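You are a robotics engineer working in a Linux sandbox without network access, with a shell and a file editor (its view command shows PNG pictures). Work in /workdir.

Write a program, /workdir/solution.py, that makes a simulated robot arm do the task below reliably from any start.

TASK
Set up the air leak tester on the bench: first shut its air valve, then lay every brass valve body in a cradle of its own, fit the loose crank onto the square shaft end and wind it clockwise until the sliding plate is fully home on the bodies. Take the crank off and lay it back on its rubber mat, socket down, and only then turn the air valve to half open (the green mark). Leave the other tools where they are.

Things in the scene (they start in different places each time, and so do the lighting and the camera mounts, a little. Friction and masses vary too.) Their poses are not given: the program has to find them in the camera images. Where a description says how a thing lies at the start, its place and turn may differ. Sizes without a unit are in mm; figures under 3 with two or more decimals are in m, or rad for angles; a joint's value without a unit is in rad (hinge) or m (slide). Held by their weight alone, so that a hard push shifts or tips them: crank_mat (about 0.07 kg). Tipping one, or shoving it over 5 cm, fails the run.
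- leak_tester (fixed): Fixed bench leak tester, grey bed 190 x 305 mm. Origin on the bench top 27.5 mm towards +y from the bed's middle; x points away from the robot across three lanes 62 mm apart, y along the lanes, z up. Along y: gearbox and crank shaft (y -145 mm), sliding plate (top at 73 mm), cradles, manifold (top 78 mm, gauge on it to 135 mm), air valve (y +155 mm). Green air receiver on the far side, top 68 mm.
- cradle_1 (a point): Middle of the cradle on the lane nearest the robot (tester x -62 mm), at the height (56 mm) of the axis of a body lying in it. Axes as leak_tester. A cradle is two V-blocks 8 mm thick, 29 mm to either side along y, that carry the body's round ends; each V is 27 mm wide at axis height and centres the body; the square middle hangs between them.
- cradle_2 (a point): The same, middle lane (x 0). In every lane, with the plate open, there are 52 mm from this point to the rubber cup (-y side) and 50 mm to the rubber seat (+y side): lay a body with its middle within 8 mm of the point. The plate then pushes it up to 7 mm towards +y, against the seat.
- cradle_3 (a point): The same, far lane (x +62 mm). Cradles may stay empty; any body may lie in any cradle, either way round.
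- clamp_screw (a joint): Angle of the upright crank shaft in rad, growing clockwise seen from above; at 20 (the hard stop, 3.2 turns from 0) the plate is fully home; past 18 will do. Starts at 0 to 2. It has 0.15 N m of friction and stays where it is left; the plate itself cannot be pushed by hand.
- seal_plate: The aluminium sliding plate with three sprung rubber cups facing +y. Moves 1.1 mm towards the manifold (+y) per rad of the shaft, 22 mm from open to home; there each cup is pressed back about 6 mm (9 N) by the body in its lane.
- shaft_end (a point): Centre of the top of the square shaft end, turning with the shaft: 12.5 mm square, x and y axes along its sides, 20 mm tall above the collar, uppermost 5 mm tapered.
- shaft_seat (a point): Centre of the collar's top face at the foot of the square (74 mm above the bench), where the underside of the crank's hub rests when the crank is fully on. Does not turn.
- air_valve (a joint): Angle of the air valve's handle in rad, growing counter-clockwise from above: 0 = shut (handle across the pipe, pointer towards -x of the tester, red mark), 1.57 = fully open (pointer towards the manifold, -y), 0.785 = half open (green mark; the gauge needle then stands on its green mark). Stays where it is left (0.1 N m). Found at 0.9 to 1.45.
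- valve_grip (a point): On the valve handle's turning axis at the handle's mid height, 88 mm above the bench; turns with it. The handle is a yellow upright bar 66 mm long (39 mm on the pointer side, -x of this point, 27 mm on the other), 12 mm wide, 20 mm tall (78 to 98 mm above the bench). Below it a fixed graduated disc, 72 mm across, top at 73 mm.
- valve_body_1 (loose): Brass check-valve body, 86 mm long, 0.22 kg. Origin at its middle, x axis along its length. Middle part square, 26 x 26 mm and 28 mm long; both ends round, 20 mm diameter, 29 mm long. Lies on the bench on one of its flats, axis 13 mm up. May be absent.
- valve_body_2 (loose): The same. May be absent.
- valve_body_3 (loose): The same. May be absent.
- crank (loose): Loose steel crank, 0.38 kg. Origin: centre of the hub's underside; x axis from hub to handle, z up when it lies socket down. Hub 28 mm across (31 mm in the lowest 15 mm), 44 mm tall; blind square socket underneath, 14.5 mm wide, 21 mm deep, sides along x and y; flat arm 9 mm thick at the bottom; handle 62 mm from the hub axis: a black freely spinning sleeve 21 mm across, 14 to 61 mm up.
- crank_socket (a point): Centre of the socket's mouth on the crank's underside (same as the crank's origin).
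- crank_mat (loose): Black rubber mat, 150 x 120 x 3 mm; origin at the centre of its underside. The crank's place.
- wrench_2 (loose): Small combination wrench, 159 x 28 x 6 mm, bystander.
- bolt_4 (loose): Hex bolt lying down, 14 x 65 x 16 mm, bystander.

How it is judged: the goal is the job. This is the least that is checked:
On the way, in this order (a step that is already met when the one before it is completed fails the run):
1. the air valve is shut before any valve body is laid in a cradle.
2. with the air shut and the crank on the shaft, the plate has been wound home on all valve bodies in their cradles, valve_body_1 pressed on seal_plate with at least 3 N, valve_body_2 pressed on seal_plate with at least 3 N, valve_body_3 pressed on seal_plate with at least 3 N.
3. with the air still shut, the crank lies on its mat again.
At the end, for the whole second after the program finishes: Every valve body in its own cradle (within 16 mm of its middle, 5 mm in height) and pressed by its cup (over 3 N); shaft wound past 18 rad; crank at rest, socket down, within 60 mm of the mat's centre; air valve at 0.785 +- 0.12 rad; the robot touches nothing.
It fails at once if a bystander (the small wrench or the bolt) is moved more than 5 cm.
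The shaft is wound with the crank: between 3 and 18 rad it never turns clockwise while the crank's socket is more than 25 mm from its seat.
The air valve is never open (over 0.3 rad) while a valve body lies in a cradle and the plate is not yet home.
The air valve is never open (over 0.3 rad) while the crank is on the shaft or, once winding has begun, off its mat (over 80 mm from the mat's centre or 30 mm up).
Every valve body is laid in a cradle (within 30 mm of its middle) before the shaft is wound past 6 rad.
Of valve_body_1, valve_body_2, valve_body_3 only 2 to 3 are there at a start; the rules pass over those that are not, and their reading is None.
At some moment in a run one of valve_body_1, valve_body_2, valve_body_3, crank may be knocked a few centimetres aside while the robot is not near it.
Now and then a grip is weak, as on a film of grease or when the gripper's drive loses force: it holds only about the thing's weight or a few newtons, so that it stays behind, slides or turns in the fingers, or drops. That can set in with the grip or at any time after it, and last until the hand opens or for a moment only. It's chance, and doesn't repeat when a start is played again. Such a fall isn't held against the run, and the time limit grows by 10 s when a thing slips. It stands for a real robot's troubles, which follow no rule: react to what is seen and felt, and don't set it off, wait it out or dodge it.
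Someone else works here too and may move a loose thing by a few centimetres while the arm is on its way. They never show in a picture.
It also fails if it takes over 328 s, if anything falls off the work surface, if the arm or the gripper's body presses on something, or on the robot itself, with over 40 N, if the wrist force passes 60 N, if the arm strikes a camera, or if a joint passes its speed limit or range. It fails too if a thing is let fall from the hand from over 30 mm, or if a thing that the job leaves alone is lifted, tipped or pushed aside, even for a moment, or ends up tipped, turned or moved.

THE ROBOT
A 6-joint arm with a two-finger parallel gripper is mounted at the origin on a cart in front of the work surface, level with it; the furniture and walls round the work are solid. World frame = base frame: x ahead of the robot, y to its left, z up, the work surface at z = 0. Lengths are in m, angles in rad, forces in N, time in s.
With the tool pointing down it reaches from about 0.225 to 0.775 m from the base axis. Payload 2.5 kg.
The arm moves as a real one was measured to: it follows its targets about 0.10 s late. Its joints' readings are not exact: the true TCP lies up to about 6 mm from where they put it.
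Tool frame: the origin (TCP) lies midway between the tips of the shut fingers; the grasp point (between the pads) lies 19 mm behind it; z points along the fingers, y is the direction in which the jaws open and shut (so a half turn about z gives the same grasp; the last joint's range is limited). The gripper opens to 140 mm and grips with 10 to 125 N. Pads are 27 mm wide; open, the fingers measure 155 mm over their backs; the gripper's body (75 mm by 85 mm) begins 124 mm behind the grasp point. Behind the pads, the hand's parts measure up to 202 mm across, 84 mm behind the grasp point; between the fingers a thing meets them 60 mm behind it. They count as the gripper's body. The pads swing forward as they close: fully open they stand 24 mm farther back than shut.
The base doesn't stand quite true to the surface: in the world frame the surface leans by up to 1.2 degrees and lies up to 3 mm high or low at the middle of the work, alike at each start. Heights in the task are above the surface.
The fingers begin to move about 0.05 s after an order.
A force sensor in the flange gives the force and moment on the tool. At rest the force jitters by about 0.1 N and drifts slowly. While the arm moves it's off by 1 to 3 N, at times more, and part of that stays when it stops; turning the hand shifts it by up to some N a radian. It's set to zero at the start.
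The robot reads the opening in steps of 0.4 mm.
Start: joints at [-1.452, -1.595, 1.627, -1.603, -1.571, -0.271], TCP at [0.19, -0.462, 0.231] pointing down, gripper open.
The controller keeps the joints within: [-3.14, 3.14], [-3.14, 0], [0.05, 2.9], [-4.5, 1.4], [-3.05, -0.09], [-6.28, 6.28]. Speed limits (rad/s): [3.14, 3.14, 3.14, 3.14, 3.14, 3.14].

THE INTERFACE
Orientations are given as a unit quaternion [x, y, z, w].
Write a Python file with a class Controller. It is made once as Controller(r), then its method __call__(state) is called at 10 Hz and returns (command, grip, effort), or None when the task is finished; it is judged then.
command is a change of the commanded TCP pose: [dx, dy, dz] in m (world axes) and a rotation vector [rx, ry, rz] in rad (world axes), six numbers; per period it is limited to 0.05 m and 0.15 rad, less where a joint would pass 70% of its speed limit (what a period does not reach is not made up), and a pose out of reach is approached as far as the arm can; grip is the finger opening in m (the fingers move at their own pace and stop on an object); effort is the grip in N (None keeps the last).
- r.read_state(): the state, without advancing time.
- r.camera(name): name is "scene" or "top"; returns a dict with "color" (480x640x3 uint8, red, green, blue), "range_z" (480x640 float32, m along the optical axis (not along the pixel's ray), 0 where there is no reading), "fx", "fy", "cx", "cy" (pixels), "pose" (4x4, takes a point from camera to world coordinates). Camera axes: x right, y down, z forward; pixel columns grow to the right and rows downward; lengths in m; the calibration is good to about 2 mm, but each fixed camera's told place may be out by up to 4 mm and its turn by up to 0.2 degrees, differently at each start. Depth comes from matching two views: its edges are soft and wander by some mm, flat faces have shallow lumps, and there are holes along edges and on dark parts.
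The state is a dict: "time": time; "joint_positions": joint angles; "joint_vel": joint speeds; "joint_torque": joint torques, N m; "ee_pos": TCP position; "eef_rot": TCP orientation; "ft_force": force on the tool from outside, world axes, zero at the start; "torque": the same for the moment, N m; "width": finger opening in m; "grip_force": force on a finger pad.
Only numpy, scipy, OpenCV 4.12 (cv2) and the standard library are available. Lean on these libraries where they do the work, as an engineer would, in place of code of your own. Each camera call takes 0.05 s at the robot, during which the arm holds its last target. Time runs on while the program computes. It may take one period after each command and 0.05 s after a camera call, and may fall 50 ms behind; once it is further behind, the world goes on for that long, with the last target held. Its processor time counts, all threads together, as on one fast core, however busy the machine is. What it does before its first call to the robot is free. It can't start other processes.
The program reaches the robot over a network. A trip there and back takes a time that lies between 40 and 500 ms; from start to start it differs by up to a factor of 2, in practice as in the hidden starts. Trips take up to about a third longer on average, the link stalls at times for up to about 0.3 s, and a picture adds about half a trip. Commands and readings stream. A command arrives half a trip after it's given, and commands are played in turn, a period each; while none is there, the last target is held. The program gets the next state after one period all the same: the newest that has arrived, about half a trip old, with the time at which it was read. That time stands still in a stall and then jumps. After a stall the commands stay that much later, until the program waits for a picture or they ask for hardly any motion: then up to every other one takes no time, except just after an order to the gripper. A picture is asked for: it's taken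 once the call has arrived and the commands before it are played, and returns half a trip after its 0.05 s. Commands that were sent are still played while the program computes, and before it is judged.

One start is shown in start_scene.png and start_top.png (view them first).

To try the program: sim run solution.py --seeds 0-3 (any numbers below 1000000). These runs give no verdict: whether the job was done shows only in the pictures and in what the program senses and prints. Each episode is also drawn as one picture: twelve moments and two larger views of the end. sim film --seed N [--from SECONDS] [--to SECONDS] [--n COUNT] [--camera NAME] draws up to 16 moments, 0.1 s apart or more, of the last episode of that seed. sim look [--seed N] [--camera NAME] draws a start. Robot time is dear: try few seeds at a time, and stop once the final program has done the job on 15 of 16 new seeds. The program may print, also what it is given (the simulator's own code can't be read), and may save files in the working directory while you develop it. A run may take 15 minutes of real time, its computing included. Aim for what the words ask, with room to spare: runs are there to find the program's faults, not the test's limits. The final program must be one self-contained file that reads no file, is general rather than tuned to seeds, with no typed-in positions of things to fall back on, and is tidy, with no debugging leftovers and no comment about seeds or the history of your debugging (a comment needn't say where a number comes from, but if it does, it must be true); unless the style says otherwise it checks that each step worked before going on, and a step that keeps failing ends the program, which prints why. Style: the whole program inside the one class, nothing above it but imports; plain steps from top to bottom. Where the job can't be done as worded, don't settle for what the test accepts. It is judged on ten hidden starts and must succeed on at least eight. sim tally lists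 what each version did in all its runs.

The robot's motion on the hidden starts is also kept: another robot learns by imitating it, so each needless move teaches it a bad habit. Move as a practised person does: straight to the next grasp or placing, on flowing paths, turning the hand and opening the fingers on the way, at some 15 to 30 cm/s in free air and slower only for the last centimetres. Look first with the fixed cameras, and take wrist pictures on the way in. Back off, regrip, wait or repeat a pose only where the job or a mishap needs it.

View /workdir/start_scene.png

View /workdir/start_top.png

```bash
cd /workdir; ls -la; sim --help; sim run --help; sim look --help; sim film --help; nproc; python3 -c "import numpy,scipy,cv2;print(numpy.__version__,scipy.__version__,cv2.__version__)"; pip list 2>/dev/null
```

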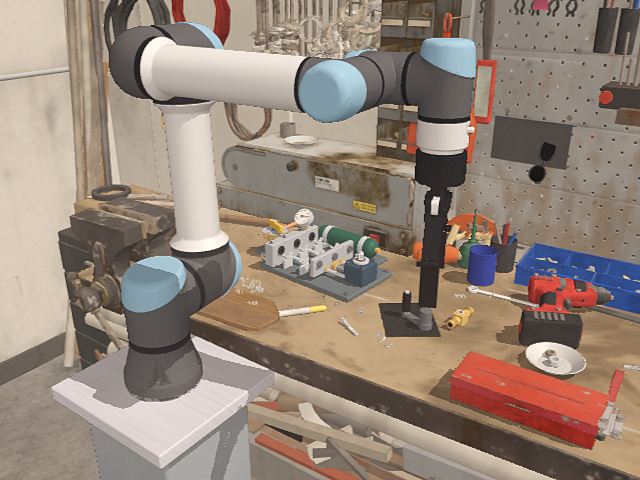

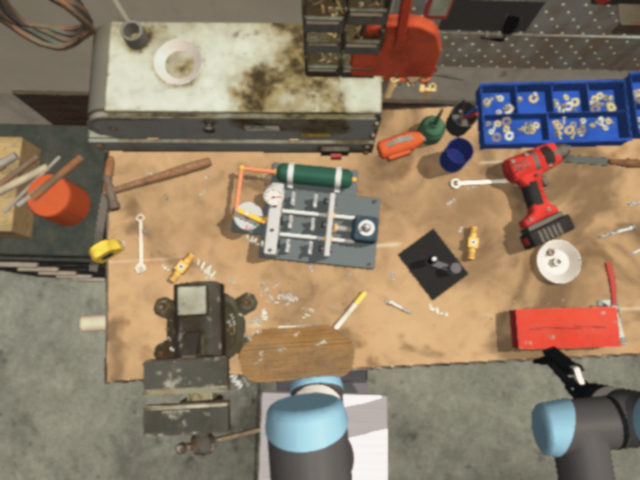

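```text
total 888
drwxr-xr-x  3 agent agent   4096 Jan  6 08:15 .
drwxr-xr-x 23 root  root    4096 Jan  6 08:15 ..
drwxr-xr-x  2 agent agent   4096 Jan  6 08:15 pics
-rw-r--r--  1 agent agent 483112 Jan  1  1970 start_scene.png
-rw-r--r--  1 agent agent 411467 Jan  1  1970 start_top.png
usage: sim [-h] {run,look,film,tally} ...

positional arguments:
  {run,look,film,tally}

options:
  -h, --help            show this help message and exit
usage: sim run [-h] [--seeds SEEDS] [--film] program

positional arguments:
  program

options:
  -h, --help     show this help message and exit
  --seeds SEEDS
  --film
usage: sim look [-h] [--seed SEED] [--camera CAMERA]

options:
  -h, --help       show this help message and exit
  --seed SEED
  --camera CAMERA
usage: sim film [-h] [--seed SEED] [--from START] [--to STOP] [--n N]
                [--camera CAMERA]

options:
  -h, --help       show this help message and exit
  --seed SEED
  --from START
  --to STOP
  --n N
  --camera CAMERA
4
2.3.5 1.16.1 4.12.0
```

```bash
cd /workdir; mkdir -p dev data; cat > dev/grab.py <<'E'
import numpy as np, pickle, time, os
class Controller:
    def __init__(s,r):
        s.r=r
    def __call__(s,st):
        d={'state':st}
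        for n in ('top','scene'):
            d[n]=[s.r.camera(n) for i in range(3)]
            print(n,s.r.read_state()['time'])
        k=len(os.listdir('/workdir/data'))
        print(k,st)
        pickle.dump(d,open('/workdir/data/g%d_%d.pkl'%(k,os.getpid()),'wb'))
        return None
E
time sim run dev/grab.py --seeds 0-3; ls data pics
```

```text
seed 0: ran (2.68 s)
  peaks (forces smoothed over 0.04 s; joint_speed as a share of its limit): {'wrist_N': 0.02, 'joint_speed': 0.0}
  printed:
    top 0.6167
    scene 1.325
    1 {'time': 0.0, 'joint_positions': array([-1.452312, -1.5945  ,  1.627212, -1.6035  , -1.5708  , -0.27132 ]), 'joint_vel': array([ 0.00166901, -0.00035859, -0.00275581, -0.00189653, -0.00184556,
           -0.00047959]), 'joint_torque': array([ 2.01167818e-01, -2.22959615e+01, -2.37322152e+01, -2.69556758e+00,
            6.02902363e-03,  1.29106827e-02]), 'ee_pos': array([ 0.19000141, -0.46249735,  0.23119296]), 'eef_rot': array([ 8.30664622e-01, -5.56773101e-01, -4.10465151e-06, -1.96438876e-06]), 'ft_force': array([0., 0., 0.]), 'torque': array([-6.57360591e-05, -9.24927352e-04,  5.59498174e-04]), 'grip_force': 0.0, 'width': 0.13986}
seed 1: ran (2.29 s)
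  peaks (forces smoothed over 0.04 s; joint_speed as a share of its limit): {'wrist_N': 0.02, 'joint_speed': 0.0}
  printed:
    top 0.4667
    scene 0.95
    0 {'time': 0.0, 'joint_positions': array([-1.4523  , -1.5945  ,  1.6272  , -1.603512, -1.5708  , -0.271296]), 'joint_vel': array([-0.00014106,  0.00091738, -0.00236976, -0.00091609,  0.00319129,
            0.0018043 ]), 'joint_torque': array([  0.20819138, -22.33843297, -23.716185  ,  -2.69075764,
             0.04181955,   0.0301165 ]), 'ee_pos': array([ 0.19000795, -0.46250341,  0.23120006]), 'eef_rot': array([ 8.30661281e-01, -5.56778085e-01,  3.70819889e-06,  7.14385817e-06]), 'ft_force': array([0., 0., 0.]), 'torque': array([0.01072043, 0.00714654, 0.00403958]), 'grip_force': 0.0, 'width': 0.13986}
seed 2: ran (2.51 s)
  peaks (forces smoothed over 0.04 s; joint_speed as a share of its limit): {'wrist_N': 0.02, 'joint_speed': 0.0}
  printed:
    top 0.5417
    scene 1.1583
    3 {'time': 0.0, 'joint_positions': array([-1.452288, -1.5945  ,  1.627212, -1.6035  , -1.570812, -0.271284]), 'joint_vel': array([-0.00046748, -0.00071686,  0.00152994,  0.00013725,  0.00192299,
           -0.00240426]), 'joint_torque': array([ 2.01284170e-01, -2.23669828e+01, -2.37334809e+01, -2.69621326e+00,
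            8.96790564e-03, -2.33752816e-02]), 'ee_pos': array([ 0.19000841, -0.46249327,  0.23119296]), 'eef_rot': array([ 8.30661281e-01, -5.56778085e-01, -8.65875009e-06,  1.94223191e-06]), 'ft_force': array([0., 0., 0.]), 'torque': array([-0.00016457,  0.00155744,  0.00117446]), 'grip_force': 0.0, 'width': 0.13986}
seed 3: ran (2.78 s)
  peaks (forces smoothed over 0.04 s; joint_speed as a share of its limit): {'wrist_N': 0.02, 'joint_speed': 0.0}
  printed:
    top 0.6833
    scene 1.4167
    2 {'time': 0.0, 'joint_positions': array([-1.4523  , -1.5945  ,  1.6272  , -1.6035  , -1.570788, -0.271296]), 'joint_vel': array([-0.00089854,  0.00176378,  0.00015188,  0.0006583 , -0.00018013,
           -0.00178957]), 'joint_torque': array([ 1.74176069e-01, -2.24149492e+01, -2.37407776e+01, -2.65987654e+00,
            2.42516945e-02, -4.68944037e-03]), 'ee_pos': array([ 0.19001156, -0.46249883,  0.23119886]), 'eef_rot': array([ 8.30661281e-01, -5.56778085e-01,  4.35584253e-06, -1.31667123e-06]), 'ft_force': array([0., 0., 0.]), 'torque': array([-0.0084396 ,  0.00132187,  0.00643372]), 'grip_force': 0.0, 'width': 0.13986}
4 run
data:
g0_880.pkl
g1_883.pkl
g2_881.pkl
g3_882.pkl

pics:

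real	0m21.501s
user	0m0.050s
sys	0m0.004s
```

```bash
cd /workdir; cat > dev/v.py <<'E'
import pickle,glob,numpy as np,cv2
np.set_printoptions(precision=4,suppress=True)
T=[];S=[]
for f in sorted(glob.glob('data/g*.pkl')):
    d=pickle.load(open(f,'rb'))
    for n in('top','scene'):
        c=d[n][0];print(n,c['fx'],c['fy'],c['cx'],c['cy']);print(c['pose'])
        z=np.array([x['range_z'] for x in d[n]]);ok=(z>0).all(0)
        print('temporal',np.median(np.abs(z[0]-z[1])[ok]),np.abs(d[n][0]['color'].astype(int)-d[n][1]['color']).mean())
    T.append(d['top'][0]['color']);S.append(d['scene'][0]['color'])
g=lambda A:np.vstack([np.hstack(A[:2]),np.hstack(A[2:4])])[...,::-1]
cv2.imwrite('pics/T.png',g(T));cv2.imwrite('pics/S.png',g(S))
E
python3 dev/v.py
```

View /workdir/pics/T.png

View /workdir/pics/S.png

```text
top 534.903769462621 534.903769462621 315.9979186928929 240.53190607824567
[[-0.0192 -0.9955  0.0928  0.3662]
 [-0.9998  0.0188 -0.0057  0.0285]
 [ 0.004  -0.0929 -0.9957  1.3872]
 [ 0.      0.      0.      1.    ]]
temporal 0.0033009052 0.9146343315972222
scene 619.7500069031165 619.7500069031165 305.08793080737127 247.43340295100097
[[ 0.6031 -0.3356  0.7236 -0.6122]
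 [-0.7976 -0.2407  0.5531 -0.8348]
 [-0.0115 -0.9108 -0.4128  0.731 ]
 [ 0.      0.      0.      1.    ]]
temporal 0.0035503507 0.95685546875
top 534.903769462621 534.903769462621 315.9979186928929 240.53190607824567
[[ 0.0041 -0.9931  0.1174  0.364 ]
 [-1.     -0.004   0.0006  0.0399]
 [-0.0001 -0.1175 -0.9931  1.3901]
 [ 0.      0.      0.      1.    ]]
temporal 0.0032943487 0.8952387152777778
scene 619.7500069031165 619.7500069031165 305.08793080737127 247.43340295100097
[[ 0.5957 -0.3524  0.7218 -0.6276]
 [-0.8024 -0.2201  0.5547 -0.8526]
 [-0.0366 -0.9096 -0.4139  0.7265]
 [ 0.      0.      0.      1.    ]]
temporal 0.0035824776 0.9372819010416666
top 534.903769462621 534.903769462621 315.9979186928929 240.53190607824567
[[-0.0126 -0.9949  0.1003  0.3665]
 [-0.9999  0.0132  0.0059  0.0213]
 [-0.0072 -0.1002 -0.9949  1.4091]
 [ 0.      0.      0.      1.    ]]
temporal 0.00341475 0.9022526041666666
scene 619.7500069031165 619.7500069031165 305.08793080737127 247.43340295100097
[[ 0.6223 -0.3144  0.7169 -0.6225]
 [-0.7826 -0.2685  0.5616 -0.8433]
 [ 0.0159 -0.9105 -0.4132  0.7412]
 [ 0.      0.      0.      1.    ]]
temporal 0.0036507845 1.0577680121527777
top 534.903769462621 534.903769462621 315.9979186928929 240.53190607824567
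[[-0.029  -0.9932  0.1128  0.351 ]
 [-0.9995  0.0297  0.0045  0.0218]
 [-0.0078 -0.1126 -0.9936  1.414 ]
 [ 0.      0.      0.      1.    ]]
temporal 0.003388524 0.9072591145833333
scene 619.7500069031165 619.7500069031165 305.08793080737127 247.43340295100097
[[ 0.6053 -0.3349  0.7221 -0.6315]
 [-0.796  -0.2499  0.5513 -0.8545]
 [-0.0042 -0.9085 -0.4178  0.7371]
 [ 0.      0.      0.      1.    ]]
temporal 0.0036133528 0.9883203125
```

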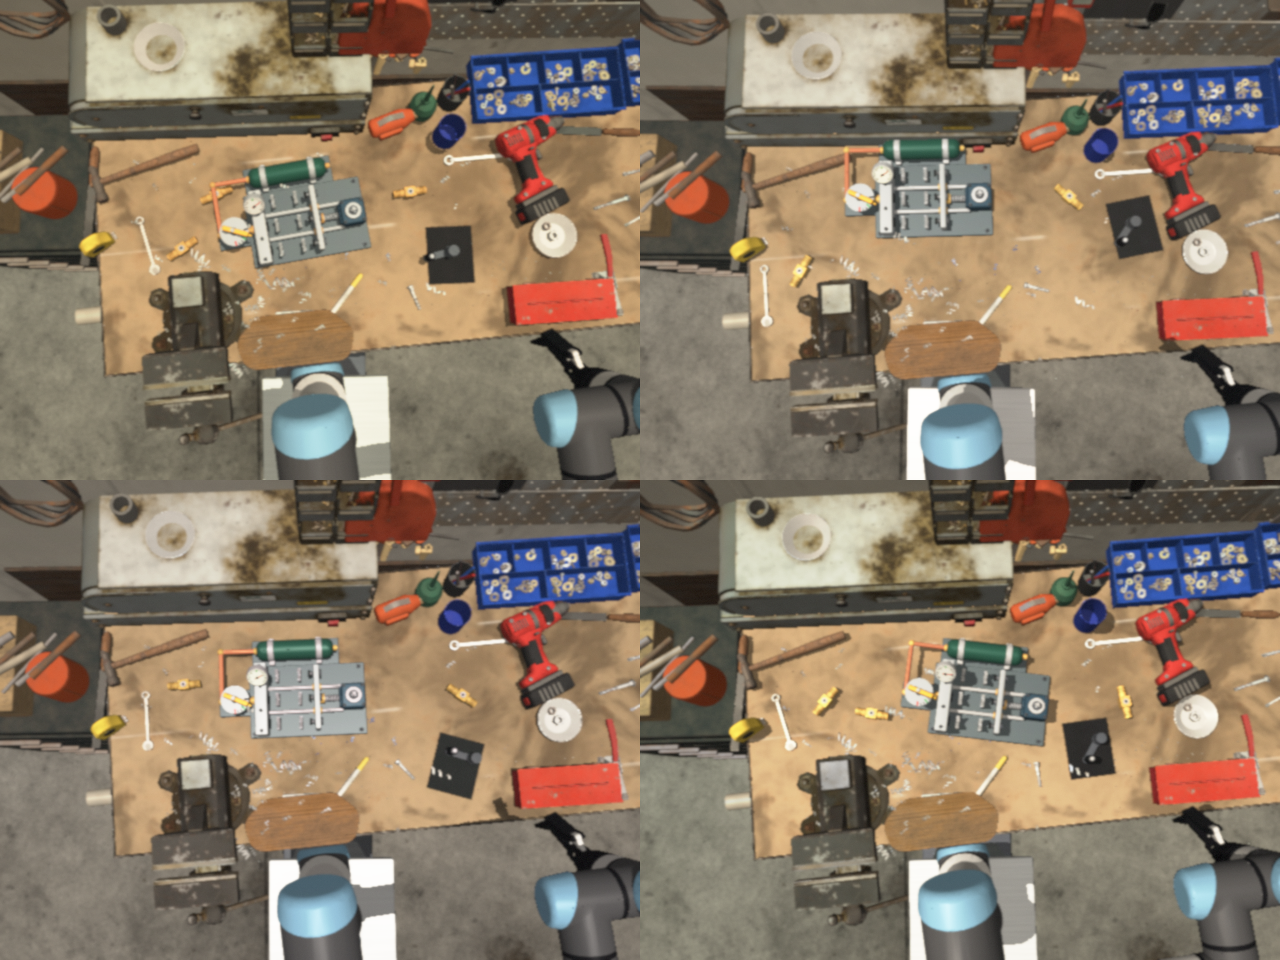

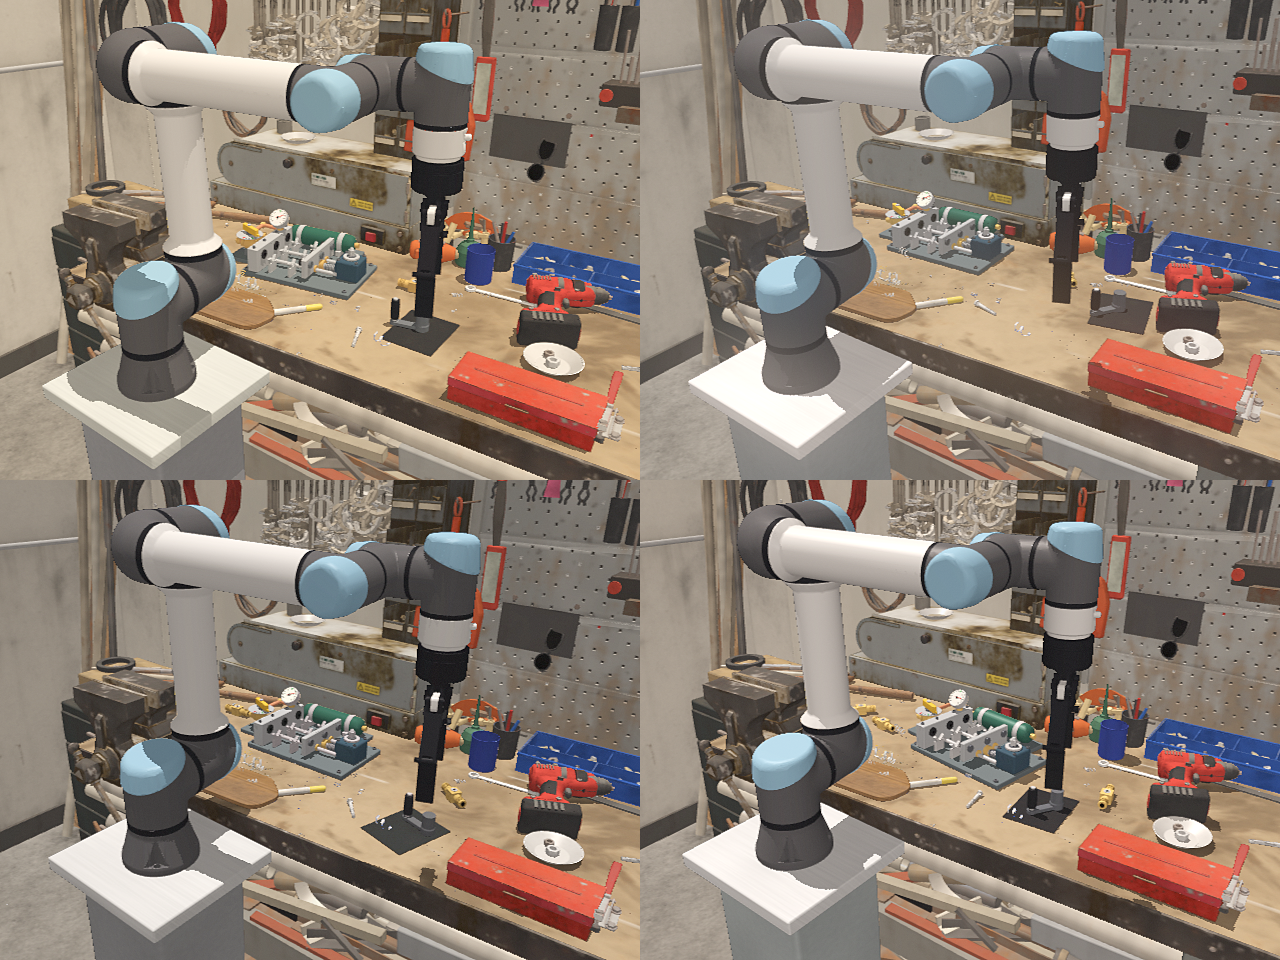

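```bash
cd /workdir; cat > dev/v2.py <<'E'
import pickle,glob,numpy as np,cv2
for k,f in enumerate(sorted(glob.glob('data/g*.pkl'))):
    d=pickle.load(open(f,'rb'))
    c=np.mean([x['color'] for x in d['top']],0).astype(np.uint8)[120:330,110:520]
    a=cv2.resize(c,None,fx=4,fy=4,interpolation=cv2.INTER_CUBIC)
    x=d['top'][0];v,u=np.mgrid[:480,:640];z=x['range_z']
    P=np.stack([(u-x['cx'])/x['fx']*z,(v-x['cy'])/x['fy']*z,z],-1)@x['pose'][:3,:3].T+x['pose'][:3,3]
    h=cv2.applyColorMap(np.clip((P[...,2]+.015)/.12*255,0,255).astype(np.uint8),cv2.COLORMAP_TURBO);h[z==0]=0
    h=cv2.resize(h[120:330,110:520],None,fx=4,fy=4,interpolation=cv2.INTER_NEAREST)
    cv2.imwrite('pics/z%d.png'%k,np.vstack([a[...,::-1],h]))
    c=np.mean([x['color'] for x in d['scene']],0).astype(np.uint8)[180:380,190:520]
    cv2.imwrite('pics/s%d.png'%k,cv2.resize(c,None,fx=5,fy=5,interpolation=cv2.INTER_CUBIC)[...,::-1])
E
python3 dev/v2.py
```

View /workdir/pics/z0.png

View /workdir/pics/s3.png

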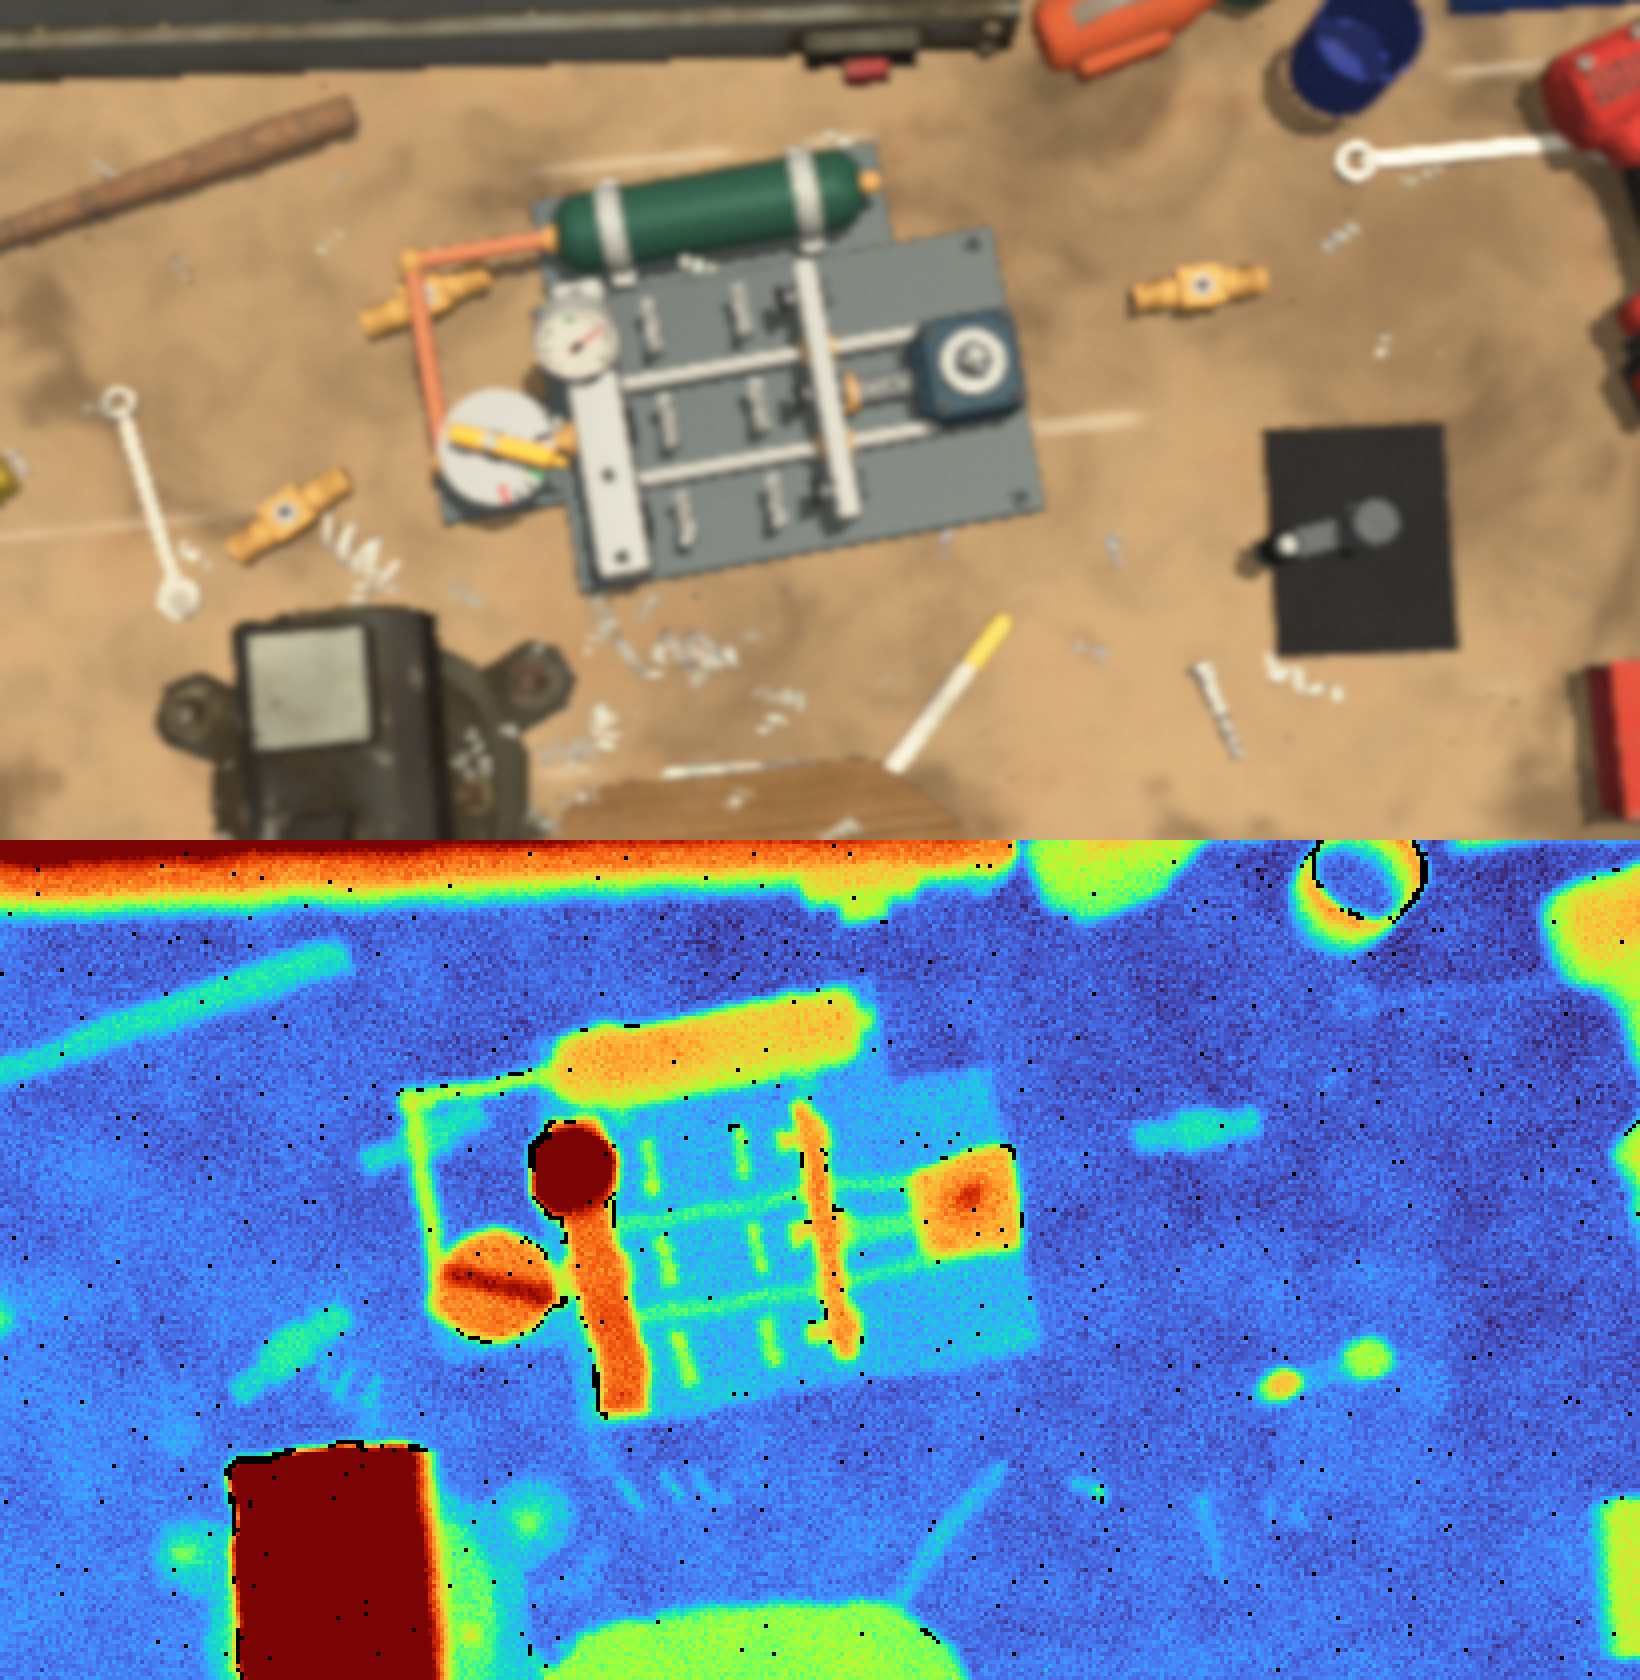

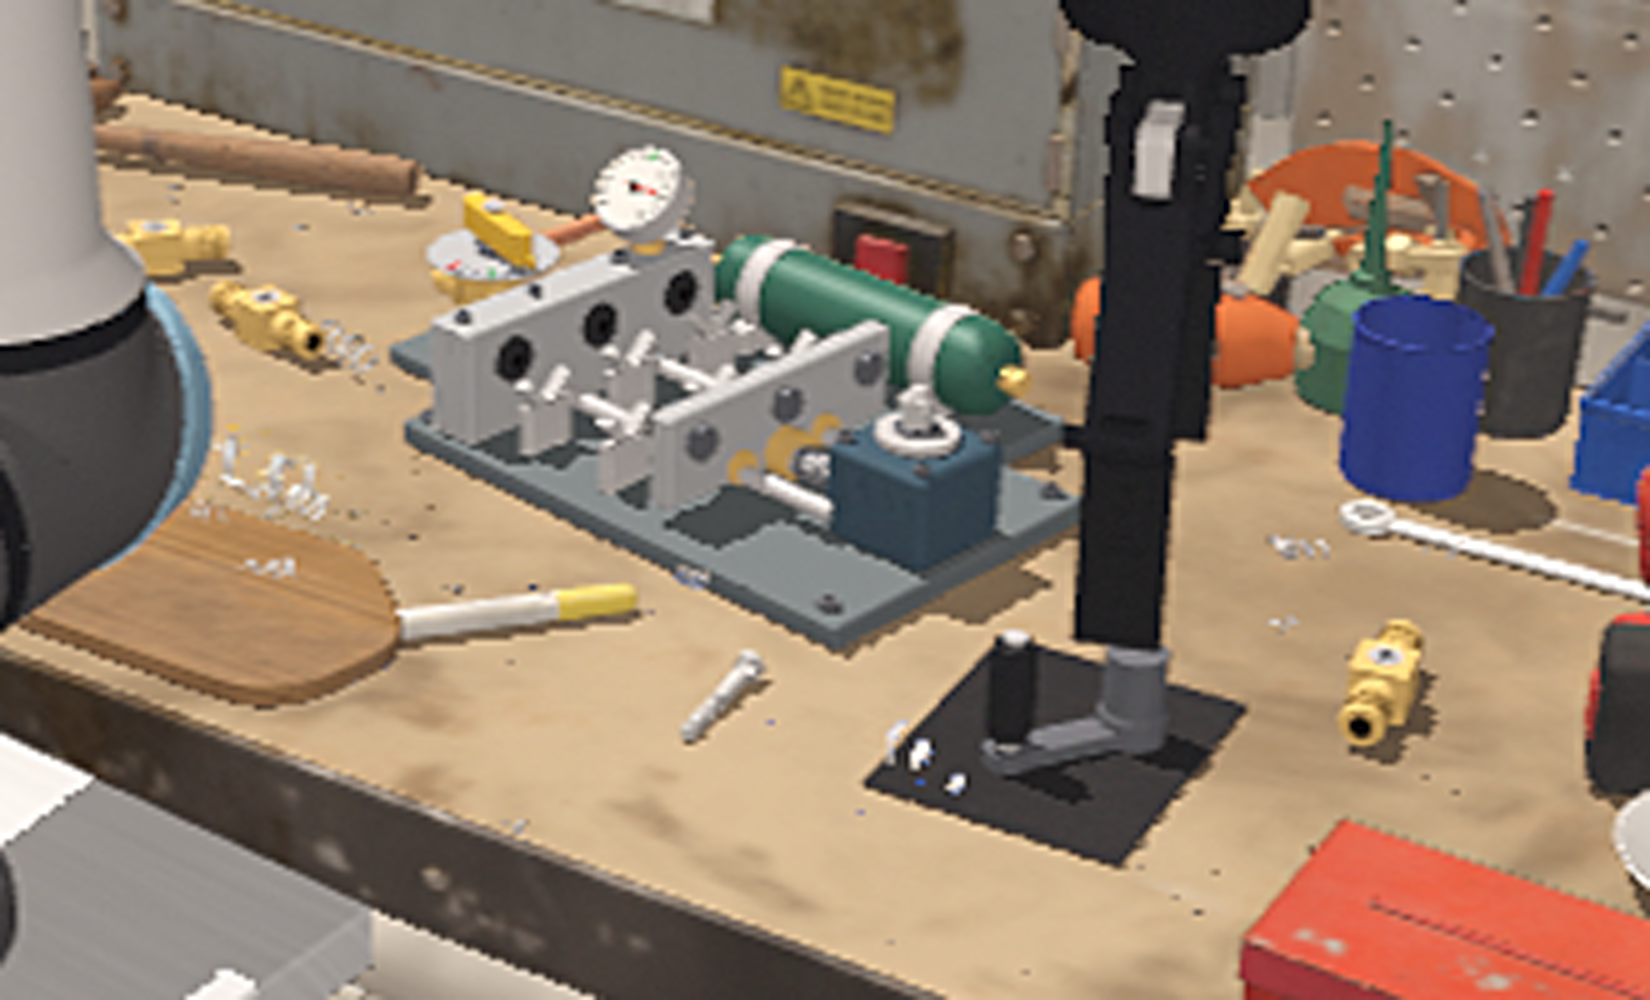

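```bash
cd /workdir; mv data/g0_* data/s1.pkl; mv data/g1_* data/s0.pkl; mv data/g2_* data/s3.pkl; mv data/g3_* data/s2.pkl
cat > dev/grab.py <<'E'
import numpy as np, pickle, time, os
class Controller:
    def __init__(s,r):
        s.r=r
    def __call__(s,st):
        d={'state':st}
        for n in ('top','scene'):
            d[n]=[s.r.camera(n) for i in range(2)]
        f='/workdir/data/t%d_%d.pkl'%(os.getpid(),time.time())
        print('FILE',f,s.r.read_state()['time'])
        pickle.dump(d,open(f,'wb'))
        return None
E
sim run dev/grab.py --seeds 4-19 > out.txt; awk '/^seed/{s=$2+0} /FILE/{print "mv",$2,"data/s"s".pkl"; print "#",$3}' out.txt | tee /dev/stderr | sh; ls data pics . 
cat > dev/v.py <<'E'
import pickle,glob,numpy as np,cv2
T=[]
for k in range(20):
    d=pickle.load(open('data/s%d.pkl'%k,'rb'))
    a=d['top'][0]['color'][110:350,80:540].copy();cv2.putText(a,str(k),(5,20),0,.7,(255,0,0),2);T.append(a)
cv2.imwrite('pics/T.png',np.vstack([np.hstack(T[i:i+4]) for i in range(0,20,4)])[...,::-1])
E
python3 dev/v.py
```

View /workdir/pics/T.png

```text
.:
data
dev
out.txt
pics
start_scene.png
start_top.png

data:
s0.pkl
s1.pkl
s10.pkl
s11.pkl
s12.pkl
s13.pkl
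s14.pkl
s15.pkl
s16.pkl
s17.pkl
s18.pkl
s19.pkl
s2.pkl
s3.pkl
s4.pkl
s5.pkl
s6.pkl
s7.pkl
s8.pkl
s9.pkl

pics:
S.png
T.png
s0.png
s1.png
s2.png
s3.png
z0.png
z1.png
z2.png
z3.png
mv /workdir/data/t1005_1799223539.pkl data/s4.pkl
# 0.7
mv /workdir/data/t1002_1799223538.pkl data/s5.pkl
# 0.75
mv /workdir/data/t1001_1799223539.pkl data/s6.pkl
# 0.95
mv /workdir/data/t1006_1799223540.pkl data/s7.pkl
# 0.6667
mv /workdir/data/t1033_1799223554.pkl data/s8.pkl
# 0.9833
mv /workdir/data/t1036_1799223554.pkl data/s9.pkl
# 0.9667
mv /workdir/data/t1039_1799223552.pkl data/s10.pkl
# 0.6667
mv /workdir/data/t1042_1799223553.pkl data/s11.pkl
# 0.75
mv /workdir/data/t1065_1799223565.pkl data/s12.pkl
# 1.025
mv /workdir/data/t1068_1799223568.pkl data/s13.pkl
# 0.7667
mv /workdir/data/t1071_1799223566.pkl data/s14.pkl
# 0.7583
mv /workdir/data/t1074_1799223569.pkl data/s15.pkl
# 0.7167
mv /workdir/data/t1097_1799223581.pkl data/s16.pkl
# 0.8333
mv /workdir/data/t1100_1799223578.pkl data/s17.pkl
# 0.7917
mv /workdir/data/t1103_1799223580.pkl data/s18.pkl
# 0.7333
mv /workdir/data/t1111_1799223582.pkl data/s19.pkl
# 0.7833
```

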